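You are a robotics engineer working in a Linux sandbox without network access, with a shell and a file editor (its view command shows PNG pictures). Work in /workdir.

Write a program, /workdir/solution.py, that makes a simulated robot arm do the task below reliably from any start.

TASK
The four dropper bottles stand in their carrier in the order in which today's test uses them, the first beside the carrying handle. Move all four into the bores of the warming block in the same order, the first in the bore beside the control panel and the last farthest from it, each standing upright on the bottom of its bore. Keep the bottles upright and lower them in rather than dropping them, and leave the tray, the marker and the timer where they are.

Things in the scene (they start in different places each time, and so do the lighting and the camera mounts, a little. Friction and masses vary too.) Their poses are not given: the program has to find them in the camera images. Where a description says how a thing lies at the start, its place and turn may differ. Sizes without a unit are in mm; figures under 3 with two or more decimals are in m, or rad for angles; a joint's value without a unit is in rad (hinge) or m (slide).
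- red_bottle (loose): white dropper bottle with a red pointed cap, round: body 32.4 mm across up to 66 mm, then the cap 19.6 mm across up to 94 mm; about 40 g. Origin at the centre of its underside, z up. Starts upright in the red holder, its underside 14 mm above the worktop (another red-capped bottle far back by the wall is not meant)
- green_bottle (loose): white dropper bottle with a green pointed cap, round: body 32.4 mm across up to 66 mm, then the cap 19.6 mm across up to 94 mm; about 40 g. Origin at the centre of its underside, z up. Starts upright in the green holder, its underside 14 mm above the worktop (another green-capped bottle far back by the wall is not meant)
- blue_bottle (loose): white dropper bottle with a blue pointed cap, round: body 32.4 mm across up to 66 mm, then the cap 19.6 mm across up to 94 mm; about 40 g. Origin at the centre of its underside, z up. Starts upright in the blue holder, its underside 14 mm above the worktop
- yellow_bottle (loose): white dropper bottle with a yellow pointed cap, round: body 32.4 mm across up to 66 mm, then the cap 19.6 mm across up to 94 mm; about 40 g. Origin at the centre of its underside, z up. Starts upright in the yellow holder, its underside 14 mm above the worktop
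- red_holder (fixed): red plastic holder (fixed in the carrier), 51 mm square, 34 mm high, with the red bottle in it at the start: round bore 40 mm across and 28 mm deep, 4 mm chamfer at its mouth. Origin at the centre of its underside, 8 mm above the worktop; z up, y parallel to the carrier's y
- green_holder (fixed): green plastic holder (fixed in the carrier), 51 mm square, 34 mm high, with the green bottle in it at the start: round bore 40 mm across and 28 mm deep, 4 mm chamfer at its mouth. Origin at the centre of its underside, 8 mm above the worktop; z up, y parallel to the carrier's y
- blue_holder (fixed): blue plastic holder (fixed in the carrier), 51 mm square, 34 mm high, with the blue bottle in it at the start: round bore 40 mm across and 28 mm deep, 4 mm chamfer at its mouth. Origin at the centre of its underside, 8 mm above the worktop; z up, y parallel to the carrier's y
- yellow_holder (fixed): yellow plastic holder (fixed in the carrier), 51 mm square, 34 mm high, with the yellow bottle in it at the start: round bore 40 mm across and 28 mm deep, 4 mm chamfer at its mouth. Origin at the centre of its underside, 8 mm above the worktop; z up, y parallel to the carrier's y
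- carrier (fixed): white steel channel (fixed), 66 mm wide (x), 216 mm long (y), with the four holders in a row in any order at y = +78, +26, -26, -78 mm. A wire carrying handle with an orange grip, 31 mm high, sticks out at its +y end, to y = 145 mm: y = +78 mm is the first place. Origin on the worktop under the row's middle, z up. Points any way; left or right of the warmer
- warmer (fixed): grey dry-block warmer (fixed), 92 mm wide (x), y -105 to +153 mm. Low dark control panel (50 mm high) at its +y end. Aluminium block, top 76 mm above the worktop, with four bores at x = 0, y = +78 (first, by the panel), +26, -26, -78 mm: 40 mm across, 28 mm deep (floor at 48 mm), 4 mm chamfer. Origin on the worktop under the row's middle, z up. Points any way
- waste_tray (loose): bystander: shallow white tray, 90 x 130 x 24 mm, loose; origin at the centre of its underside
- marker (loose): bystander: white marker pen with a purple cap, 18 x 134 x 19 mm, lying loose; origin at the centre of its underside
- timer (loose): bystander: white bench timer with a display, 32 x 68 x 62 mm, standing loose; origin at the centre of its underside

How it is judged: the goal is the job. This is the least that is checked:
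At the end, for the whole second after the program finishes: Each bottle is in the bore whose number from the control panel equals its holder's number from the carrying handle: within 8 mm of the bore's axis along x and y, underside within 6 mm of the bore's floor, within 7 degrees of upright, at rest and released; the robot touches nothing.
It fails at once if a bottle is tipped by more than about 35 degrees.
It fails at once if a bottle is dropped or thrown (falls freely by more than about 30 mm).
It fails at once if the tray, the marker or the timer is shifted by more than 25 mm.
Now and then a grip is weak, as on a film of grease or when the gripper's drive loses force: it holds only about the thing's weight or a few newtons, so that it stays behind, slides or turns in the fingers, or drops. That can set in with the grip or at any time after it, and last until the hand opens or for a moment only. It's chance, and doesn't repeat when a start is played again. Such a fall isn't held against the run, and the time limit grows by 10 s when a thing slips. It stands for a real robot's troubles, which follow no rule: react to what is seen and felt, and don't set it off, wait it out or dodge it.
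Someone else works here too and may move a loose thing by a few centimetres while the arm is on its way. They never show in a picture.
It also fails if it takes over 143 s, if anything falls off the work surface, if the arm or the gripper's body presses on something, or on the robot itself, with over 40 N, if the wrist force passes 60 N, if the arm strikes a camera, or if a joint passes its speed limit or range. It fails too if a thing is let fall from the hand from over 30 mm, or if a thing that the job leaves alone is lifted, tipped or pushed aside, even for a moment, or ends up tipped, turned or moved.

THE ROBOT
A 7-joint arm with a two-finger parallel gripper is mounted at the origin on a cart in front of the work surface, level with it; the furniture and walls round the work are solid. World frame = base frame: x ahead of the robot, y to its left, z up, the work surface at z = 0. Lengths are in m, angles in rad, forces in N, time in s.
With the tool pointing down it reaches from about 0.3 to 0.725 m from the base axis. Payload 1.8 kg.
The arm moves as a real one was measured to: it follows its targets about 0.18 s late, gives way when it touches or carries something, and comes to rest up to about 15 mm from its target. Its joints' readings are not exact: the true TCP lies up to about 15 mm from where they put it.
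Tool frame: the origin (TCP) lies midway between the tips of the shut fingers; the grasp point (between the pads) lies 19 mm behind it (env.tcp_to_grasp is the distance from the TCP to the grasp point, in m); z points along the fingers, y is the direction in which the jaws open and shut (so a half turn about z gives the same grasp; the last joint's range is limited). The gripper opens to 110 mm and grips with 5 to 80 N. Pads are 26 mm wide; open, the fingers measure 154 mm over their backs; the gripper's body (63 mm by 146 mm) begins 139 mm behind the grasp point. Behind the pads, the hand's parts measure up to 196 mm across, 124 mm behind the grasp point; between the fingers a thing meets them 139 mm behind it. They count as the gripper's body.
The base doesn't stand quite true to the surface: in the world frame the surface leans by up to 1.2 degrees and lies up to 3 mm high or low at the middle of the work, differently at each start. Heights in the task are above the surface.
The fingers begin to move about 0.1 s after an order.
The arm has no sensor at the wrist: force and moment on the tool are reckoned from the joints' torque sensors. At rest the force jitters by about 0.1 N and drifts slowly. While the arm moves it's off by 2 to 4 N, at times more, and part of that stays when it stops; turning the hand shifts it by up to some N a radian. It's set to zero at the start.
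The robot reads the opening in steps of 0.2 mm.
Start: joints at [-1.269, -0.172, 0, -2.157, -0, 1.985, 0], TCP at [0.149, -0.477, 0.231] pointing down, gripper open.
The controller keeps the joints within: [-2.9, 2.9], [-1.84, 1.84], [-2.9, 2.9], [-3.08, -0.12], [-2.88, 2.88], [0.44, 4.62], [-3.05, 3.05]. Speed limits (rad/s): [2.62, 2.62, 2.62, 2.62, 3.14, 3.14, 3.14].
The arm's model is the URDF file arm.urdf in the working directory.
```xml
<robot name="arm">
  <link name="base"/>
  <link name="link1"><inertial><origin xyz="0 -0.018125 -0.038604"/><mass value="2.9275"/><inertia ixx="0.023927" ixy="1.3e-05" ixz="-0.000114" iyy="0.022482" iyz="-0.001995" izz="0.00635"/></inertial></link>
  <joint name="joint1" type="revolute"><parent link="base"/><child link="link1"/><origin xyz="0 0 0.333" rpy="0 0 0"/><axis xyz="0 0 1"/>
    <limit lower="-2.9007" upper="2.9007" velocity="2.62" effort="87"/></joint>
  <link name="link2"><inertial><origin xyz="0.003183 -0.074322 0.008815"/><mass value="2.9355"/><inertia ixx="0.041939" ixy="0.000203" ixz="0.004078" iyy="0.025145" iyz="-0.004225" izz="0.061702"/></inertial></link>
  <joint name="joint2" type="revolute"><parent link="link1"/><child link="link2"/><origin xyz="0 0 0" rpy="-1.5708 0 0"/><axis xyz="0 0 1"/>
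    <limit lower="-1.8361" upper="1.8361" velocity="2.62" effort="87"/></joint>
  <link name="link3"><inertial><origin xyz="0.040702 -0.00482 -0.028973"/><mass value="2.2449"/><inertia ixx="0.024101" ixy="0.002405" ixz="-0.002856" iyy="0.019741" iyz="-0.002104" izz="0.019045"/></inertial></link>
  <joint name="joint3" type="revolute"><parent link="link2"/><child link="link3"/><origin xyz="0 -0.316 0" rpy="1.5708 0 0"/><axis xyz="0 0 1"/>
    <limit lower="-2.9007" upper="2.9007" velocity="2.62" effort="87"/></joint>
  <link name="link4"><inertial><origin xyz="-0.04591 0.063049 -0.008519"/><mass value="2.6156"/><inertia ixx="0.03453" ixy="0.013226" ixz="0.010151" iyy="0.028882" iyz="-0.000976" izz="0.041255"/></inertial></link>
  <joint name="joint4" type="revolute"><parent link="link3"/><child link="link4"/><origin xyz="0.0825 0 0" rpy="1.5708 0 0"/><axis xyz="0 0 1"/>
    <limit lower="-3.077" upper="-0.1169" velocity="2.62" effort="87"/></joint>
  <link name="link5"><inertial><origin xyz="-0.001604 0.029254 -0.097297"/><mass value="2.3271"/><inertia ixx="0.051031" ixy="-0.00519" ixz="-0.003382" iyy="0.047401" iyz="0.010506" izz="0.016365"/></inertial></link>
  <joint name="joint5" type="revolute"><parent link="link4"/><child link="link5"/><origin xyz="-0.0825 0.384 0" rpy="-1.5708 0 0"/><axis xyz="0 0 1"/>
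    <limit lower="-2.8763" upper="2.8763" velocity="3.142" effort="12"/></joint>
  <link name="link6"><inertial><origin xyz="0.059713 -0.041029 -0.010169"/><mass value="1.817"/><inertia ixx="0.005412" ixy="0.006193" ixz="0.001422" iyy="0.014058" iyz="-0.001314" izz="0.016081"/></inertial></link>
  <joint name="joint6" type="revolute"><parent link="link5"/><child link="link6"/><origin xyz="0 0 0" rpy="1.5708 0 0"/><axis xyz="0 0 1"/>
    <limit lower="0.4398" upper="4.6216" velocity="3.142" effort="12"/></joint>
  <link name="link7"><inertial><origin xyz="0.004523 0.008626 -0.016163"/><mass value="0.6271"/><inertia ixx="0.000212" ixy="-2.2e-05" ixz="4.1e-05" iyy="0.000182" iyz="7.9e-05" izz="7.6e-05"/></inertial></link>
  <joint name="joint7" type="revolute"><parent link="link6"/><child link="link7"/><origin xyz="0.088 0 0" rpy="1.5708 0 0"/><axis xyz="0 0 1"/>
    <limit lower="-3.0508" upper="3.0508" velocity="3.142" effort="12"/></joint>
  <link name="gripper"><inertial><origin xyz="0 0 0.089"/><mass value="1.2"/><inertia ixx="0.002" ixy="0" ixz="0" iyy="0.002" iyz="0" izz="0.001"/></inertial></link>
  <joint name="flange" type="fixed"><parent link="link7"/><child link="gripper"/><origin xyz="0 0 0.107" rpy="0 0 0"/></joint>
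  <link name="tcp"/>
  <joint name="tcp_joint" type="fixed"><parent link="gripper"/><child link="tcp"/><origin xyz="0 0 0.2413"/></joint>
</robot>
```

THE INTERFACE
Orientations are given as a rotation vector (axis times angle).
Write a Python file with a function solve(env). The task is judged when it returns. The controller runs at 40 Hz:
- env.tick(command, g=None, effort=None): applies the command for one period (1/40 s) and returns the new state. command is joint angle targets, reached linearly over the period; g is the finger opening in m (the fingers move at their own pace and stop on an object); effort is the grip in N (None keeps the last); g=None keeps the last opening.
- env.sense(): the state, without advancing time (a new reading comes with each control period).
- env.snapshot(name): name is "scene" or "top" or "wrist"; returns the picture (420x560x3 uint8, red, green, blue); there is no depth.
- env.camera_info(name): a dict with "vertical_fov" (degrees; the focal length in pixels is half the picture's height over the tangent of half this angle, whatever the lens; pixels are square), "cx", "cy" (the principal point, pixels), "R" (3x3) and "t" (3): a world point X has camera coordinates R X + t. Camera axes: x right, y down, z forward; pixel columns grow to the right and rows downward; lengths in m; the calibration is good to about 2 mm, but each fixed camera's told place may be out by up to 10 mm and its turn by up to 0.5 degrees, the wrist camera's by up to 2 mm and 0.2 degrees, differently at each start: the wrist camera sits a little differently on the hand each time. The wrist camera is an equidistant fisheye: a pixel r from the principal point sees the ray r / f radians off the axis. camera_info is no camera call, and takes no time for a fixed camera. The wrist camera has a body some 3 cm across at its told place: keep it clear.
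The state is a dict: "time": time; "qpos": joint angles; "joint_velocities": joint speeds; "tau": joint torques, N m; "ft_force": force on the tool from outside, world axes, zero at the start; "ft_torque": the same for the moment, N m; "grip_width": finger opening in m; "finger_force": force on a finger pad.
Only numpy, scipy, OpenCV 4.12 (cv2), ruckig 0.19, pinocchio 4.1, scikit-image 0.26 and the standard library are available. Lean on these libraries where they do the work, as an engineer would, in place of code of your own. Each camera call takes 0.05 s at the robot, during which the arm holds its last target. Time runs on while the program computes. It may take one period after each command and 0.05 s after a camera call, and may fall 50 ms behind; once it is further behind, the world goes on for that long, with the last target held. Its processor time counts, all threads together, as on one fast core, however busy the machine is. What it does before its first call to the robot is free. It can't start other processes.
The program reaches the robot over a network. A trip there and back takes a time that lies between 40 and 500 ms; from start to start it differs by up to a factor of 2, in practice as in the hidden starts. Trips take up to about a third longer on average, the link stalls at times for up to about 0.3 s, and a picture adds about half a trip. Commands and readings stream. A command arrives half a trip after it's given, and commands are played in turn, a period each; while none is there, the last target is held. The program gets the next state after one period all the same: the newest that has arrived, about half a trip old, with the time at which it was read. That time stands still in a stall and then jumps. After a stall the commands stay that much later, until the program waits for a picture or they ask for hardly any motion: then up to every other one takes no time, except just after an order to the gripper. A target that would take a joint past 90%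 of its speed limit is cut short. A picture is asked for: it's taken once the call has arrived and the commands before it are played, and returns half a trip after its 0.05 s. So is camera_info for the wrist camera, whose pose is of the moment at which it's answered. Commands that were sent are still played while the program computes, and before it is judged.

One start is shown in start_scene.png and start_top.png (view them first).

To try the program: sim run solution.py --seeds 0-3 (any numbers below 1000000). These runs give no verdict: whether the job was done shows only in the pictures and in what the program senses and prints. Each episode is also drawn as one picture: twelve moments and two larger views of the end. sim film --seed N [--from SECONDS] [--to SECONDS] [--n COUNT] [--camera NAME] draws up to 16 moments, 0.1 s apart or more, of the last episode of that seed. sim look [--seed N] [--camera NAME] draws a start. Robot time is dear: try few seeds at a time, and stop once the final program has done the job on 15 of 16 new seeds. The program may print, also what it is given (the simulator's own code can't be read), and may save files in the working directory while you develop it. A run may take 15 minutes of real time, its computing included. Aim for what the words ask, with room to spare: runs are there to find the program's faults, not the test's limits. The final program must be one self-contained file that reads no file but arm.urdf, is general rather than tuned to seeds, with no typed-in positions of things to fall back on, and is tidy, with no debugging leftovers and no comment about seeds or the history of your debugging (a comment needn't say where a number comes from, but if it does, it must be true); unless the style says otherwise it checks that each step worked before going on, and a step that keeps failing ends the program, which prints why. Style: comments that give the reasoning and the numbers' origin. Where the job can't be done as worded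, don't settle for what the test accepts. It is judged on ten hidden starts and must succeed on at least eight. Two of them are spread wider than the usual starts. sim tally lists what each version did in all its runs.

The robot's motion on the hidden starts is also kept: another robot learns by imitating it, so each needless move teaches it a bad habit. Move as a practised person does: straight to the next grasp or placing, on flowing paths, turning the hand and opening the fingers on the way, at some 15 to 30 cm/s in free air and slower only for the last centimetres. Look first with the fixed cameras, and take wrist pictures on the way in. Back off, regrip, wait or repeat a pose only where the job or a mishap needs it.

View /workdir/start_scene.png

View /workdir/start_top.png

```bash
cd /workdir; ls -la; sim --help; sim run --help; sim look --help; sim film --help; nproc; python --version
```

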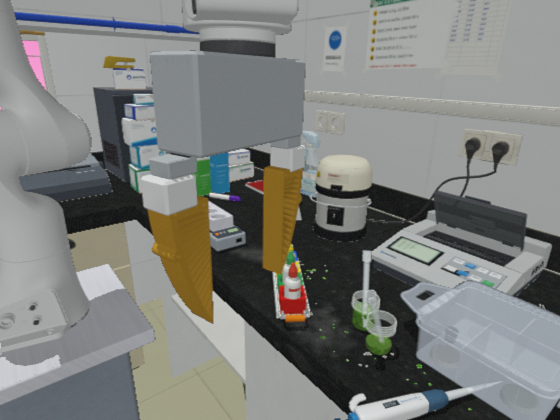

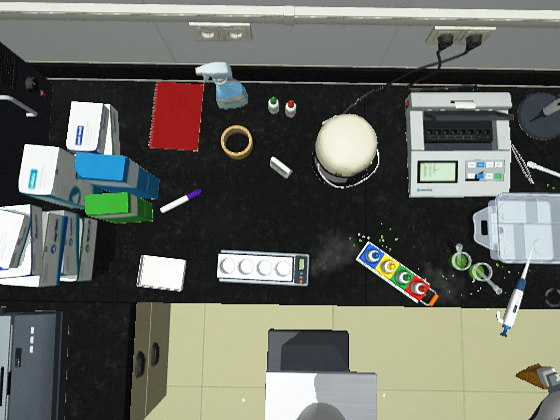

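```text
total 708
drwxr-xr-x  3 agent agent   4096 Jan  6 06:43 .
drwxr-xr-x 23 root  root    4096 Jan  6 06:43 ..
-rw-r--r--  1 agent agent   3548 Jan  1  1970 arm.urdf
drwxr-xr-x  2 agent agent   4096 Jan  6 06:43 pics
-rw-r--r--  1 agent agent 337969 Jan  1  1970 start_scene.png
-rw-r--r--  1 agent agent 365927 Jan  1  1970 start_top.png
usage: sim [-h] {run,look,film,tally} ...

positional arguments:
  {run,look,film,tally}

options:
  -h, --help            show this help message and exit
usage: sim run [-h] [--seeds SEEDS] [--film] program

positional arguments:
  program

options:
  -h, --help     show this help message and exit
  --seeds SEEDS
  --film
usage: sim look [-h] [--seed SEED] [--camera CAMERA]

options:
  -h, --help       show this help message and exit
  --seed SEED
  --camera CAMERA
usage: sim film [-h] [--seed SEED] [--from START] [--to STOP] [--n N]
                [--camera CAMERA]

options:
  -h, --help       show this help message and exit
  --seed SEED
  --from START
  --to STOP
  --n N
  --camera CAMERA
4
Python 3.13.15
```

```bash
cd /workdir; for s in 0 1 2 3 4 5 6 7; do sim look --seed $s --camera top; done; sim look --seed 0 --camera wrist;  sim look --seed 0; ls pics; sim tally
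```

```text
picture: /workdir/pics/look_1.png
picture: /workdir/pics/look_2.png
picture: /workdir/pics/look_3.png
picture: /workdir/pics/look_4.png
picture: /workdir/pics/look_5.png
picture: /workdir/pics/look_6.png
picture: /workdir/pics/look_7.png
picture: /workdir/pics/look_8.png
picture: /workdir/pics/look_9.png
picture: /workdir/pics/look_10.png
look_1.png
look_10.png
look_2.png
look_3.png
look_4.png
look_5.png
look_6.png
look_7.png
look_8.png
look_9.png
no runs yet
```

```bash
cd /workdir; cat > mont.py <<'E'
import sys,cv2,numpy as np
out=sys.argv[1]; nc=int(sys.argv[2]); ims=[cv2.imread(f) for f in sys.argv[3:]]
while len(ims)%nc: ims.append(ims[0]*0)
cv2.imwrite(out,np.vstack([np.hstack(ims[i:i+nc]) for i in range(0,len(ims),nc)]))
E
python mont.py m.png 3 pics/look_{1..9}.png; python -c "
import cv2;print(cv2.imread('pics/look_1.png').shape, cv2.imread('pics/look_10.png').shape)"
```

View /workdir/m.png

```text
(420, 560, 3) (420, 560, 3)
```

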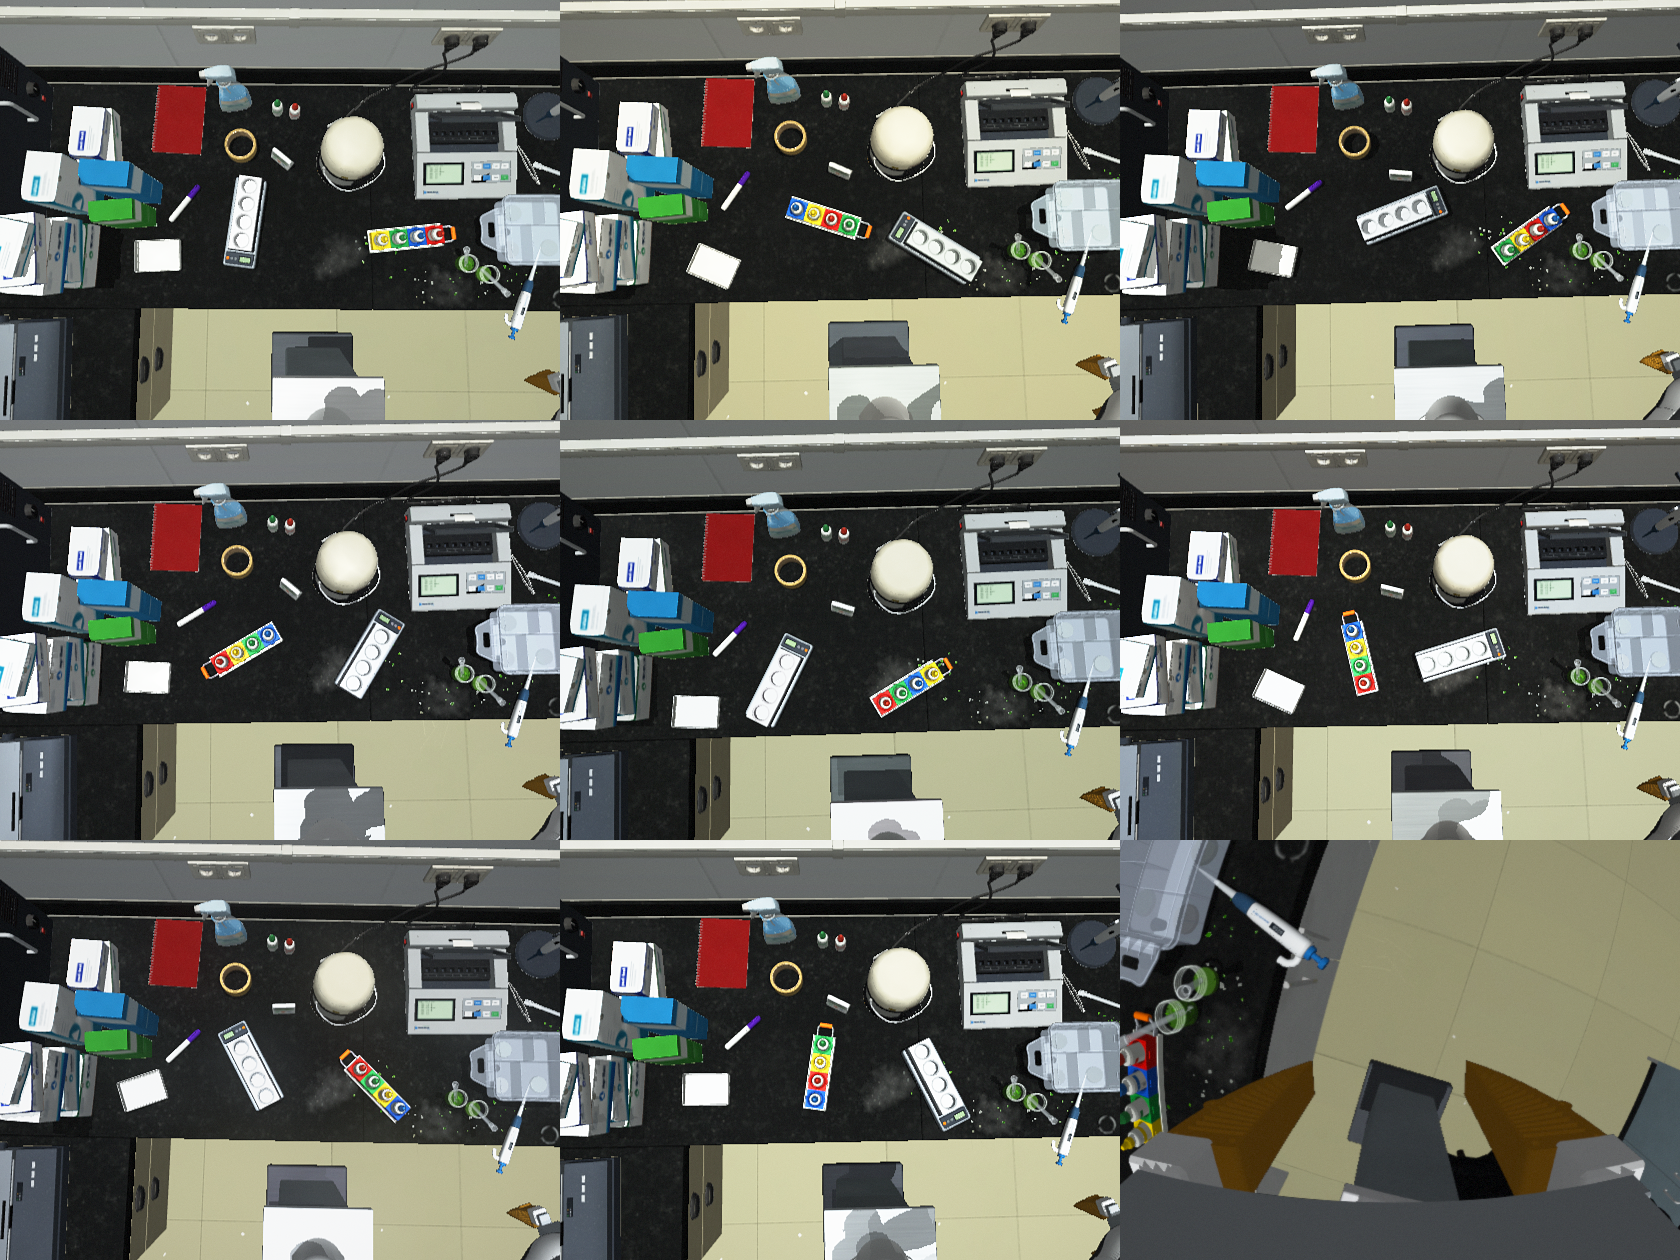

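```bash
cd /workdir; mkdir -p d; cat > probe.py <<'E'
import numpy as np, pickle, os, time
def solve(env):
    D={}
    print([a for a in dir(env) if not a.startswith('_')], env.tcp_to_grasp)
    D['s']=env.sense(); print(D['s'])
    for n in ['top','scene','wrist']:
        D[n]=env.snapshot(n); print(n,env.sense()['time']); D[n+'_i']=env.camera_info(n); print(env.sense()['time'],D[n+'_i'])
    pickle.dump(D,open('d/p%d.pkl'%time.time_ns(),'wb'))
E
sim run probe.py --seeds 0-1; ls d
```

```text
seed 0: ran (1.86 s)
  peaks (forces smoothed over 0.04 s; joint_speed as a share of its limit): {'wrist_N': 0.09, 'joint_speed': 0.0}
  printed:
    ['IKError', 'camera_info', 'sense', 'snapshot', 'tcp_to_grasp', 'tick'] 0.0189
    {'time': 0.0, 'qpos': array([-1.26900760e+00, -1.73078196e-01,  1.46094211e-05, -2.15594825e+00,
           -1.68260067e-07,  1.98499784e+00,  1.40617378e-05]), 'joint_velocities': array([-0.00275903, -0.00077034, -0.00235447,  0.00058937,  0.00111247,
            0.00460246,  0.00059057]), 'tau': array([ -0.08408149, -26.34166322,  -0.28444874,  24.9150265 ,
             0.73474672,   2.59782983,   0.13218826]), 'ft_force': array([0., 0., 0.]), 'ft_torque': array([-0.00248049, -0.00160448, -0.00373106]), 'finger_force': 0.0, 'grip_width': 0.11052600000000001}
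    top 0.1167
    0.1167 {'vertical_fov': 49.64743992832982, 'cx': 283.5913810473276, 'cy': 204.87121259172784, 'R': array([[-2.02765700e-04, -9.99955584e-01, -9.42283275e-03],
           [-9.91768832e-01,  1.40759839e-03, -1.28033597e-01],
           [ 1.28041174e-01,  9.31931101e-03, -9.91725067e-01]]), 't': array([0.13040333, 0.64558822, 1.27815192])}
    scene 0.2583
    0.2583 {'vertical_fov': 59.436429048869385, 'cx': 277.1612476196372, 'cy': 211.61061771734197, 'R': array([[ 0.79829093, -0.60090892, -0.04049771],
           [-0.23762309, -0.25246171, -0.93797567],
           [ 0.55341382,  0.75840066, -0.34432772]]), 't': array([-0.43386098,  0.21831614,  0.75612049])}
    wrist 0.45
    0.5333 {'vertical_fov': 65.70646984690485, 'cx': 278.2882495697826, 'cy': 203.761373444968, 'R': array([[-9.54850639e-01, -2.97086124e-01, -3.03927231e-04],
           [-2.89549471e-01,  9.30397488e-01,  2.24770143e-01],
           [-6.64933176e-02,  2.14709917e-01, -9.74411766e-01]]), 't': array([-0.00663749,  0.45803106,  0.5711714 ])}
seed 1: ran (1.78 s)
  peaks (forces smoothed over 0.04 s; joint_speed as a share of its limit): {'wrist_N': 0.1, 'joint_speed': 0.0}
  printed:
    ['IKError', 'camera_info', 'sense', 'snapshot', 'tcp_to_grasp', 'tick'] 0.0189
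    {'time': 0.0, 'qpos': array([-1.26899838e+00, -1.73082195e-01,  1.80774369e-06, -2.15596218e+00,
            2.51900275e-06,  1.98502404e+00, -3.90285030e-06]), 'joint_velocities': array([-0.00238334, -0.00064924,  0.00278585,  0.00224794,  0.00168566,
            0.00210752,  0.00143887]), 'tau': array([  0.43750905, -26.53378127,   0.32733945,  24.87533487,
             0.77004414,   2.57817804,   0.13193153]), 'ft_force': array([0., 0., 0.]), 'ft_torque': array([ 0.00368184, -0.00842389,  0.00249229]), 'finger_force': 0.0, 'grip_width': 0.11052600000000001}
    top 0.1083
    0.1083 {'vertical_fov': 49.64743992832982, 'cx': 283.5913810473276, 'cy': 204.87121259172784, 'R': array([[-0.01902473, -0.99981308,  0.00344509],
           [-0.99595525,  0.01864846, -0.0878941 ],
           [ 0.08781343, -0.00510331, -0.99612387]]), 't': array([0.12964229, 0.60697535, 1.29542906])}
    scene 0.25
    0.25 {'vertical_fov': 59.436429048869385, 'cx': 277.1612476196372, 'cy': 211.61061771734197, 'R': array([[ 0.80024253, -0.59945367, -0.01634611],
           [-0.23029343, -0.28203443, -0.93135467],
           [ 0.55369381,  0.74907402, -0.36374619]]), 't': array([-0.44846034,  0.22132829,  0.7309518 ])}
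    wrist 0.4
    0.45 {'vertical_fov': 65.70646984690485, 'cx': 278.2882495697826, 'cy': 203.761373444968, 'R': array([[-9.54850646e-01, -2.97086100e-01, -3.04164222e-04],
           [-2.89550140e-01,  9.30399552e-01,  2.24760741e-01],
           [-6.64902976e-02,  2.14701009e-01, -9.74413935e-01]]), 't': array([-0.0066373 ,  0.45803291,  0.5711726 ])}
2 run
p1799217955239027606.pkl
p1799217955519924321.pkl
```

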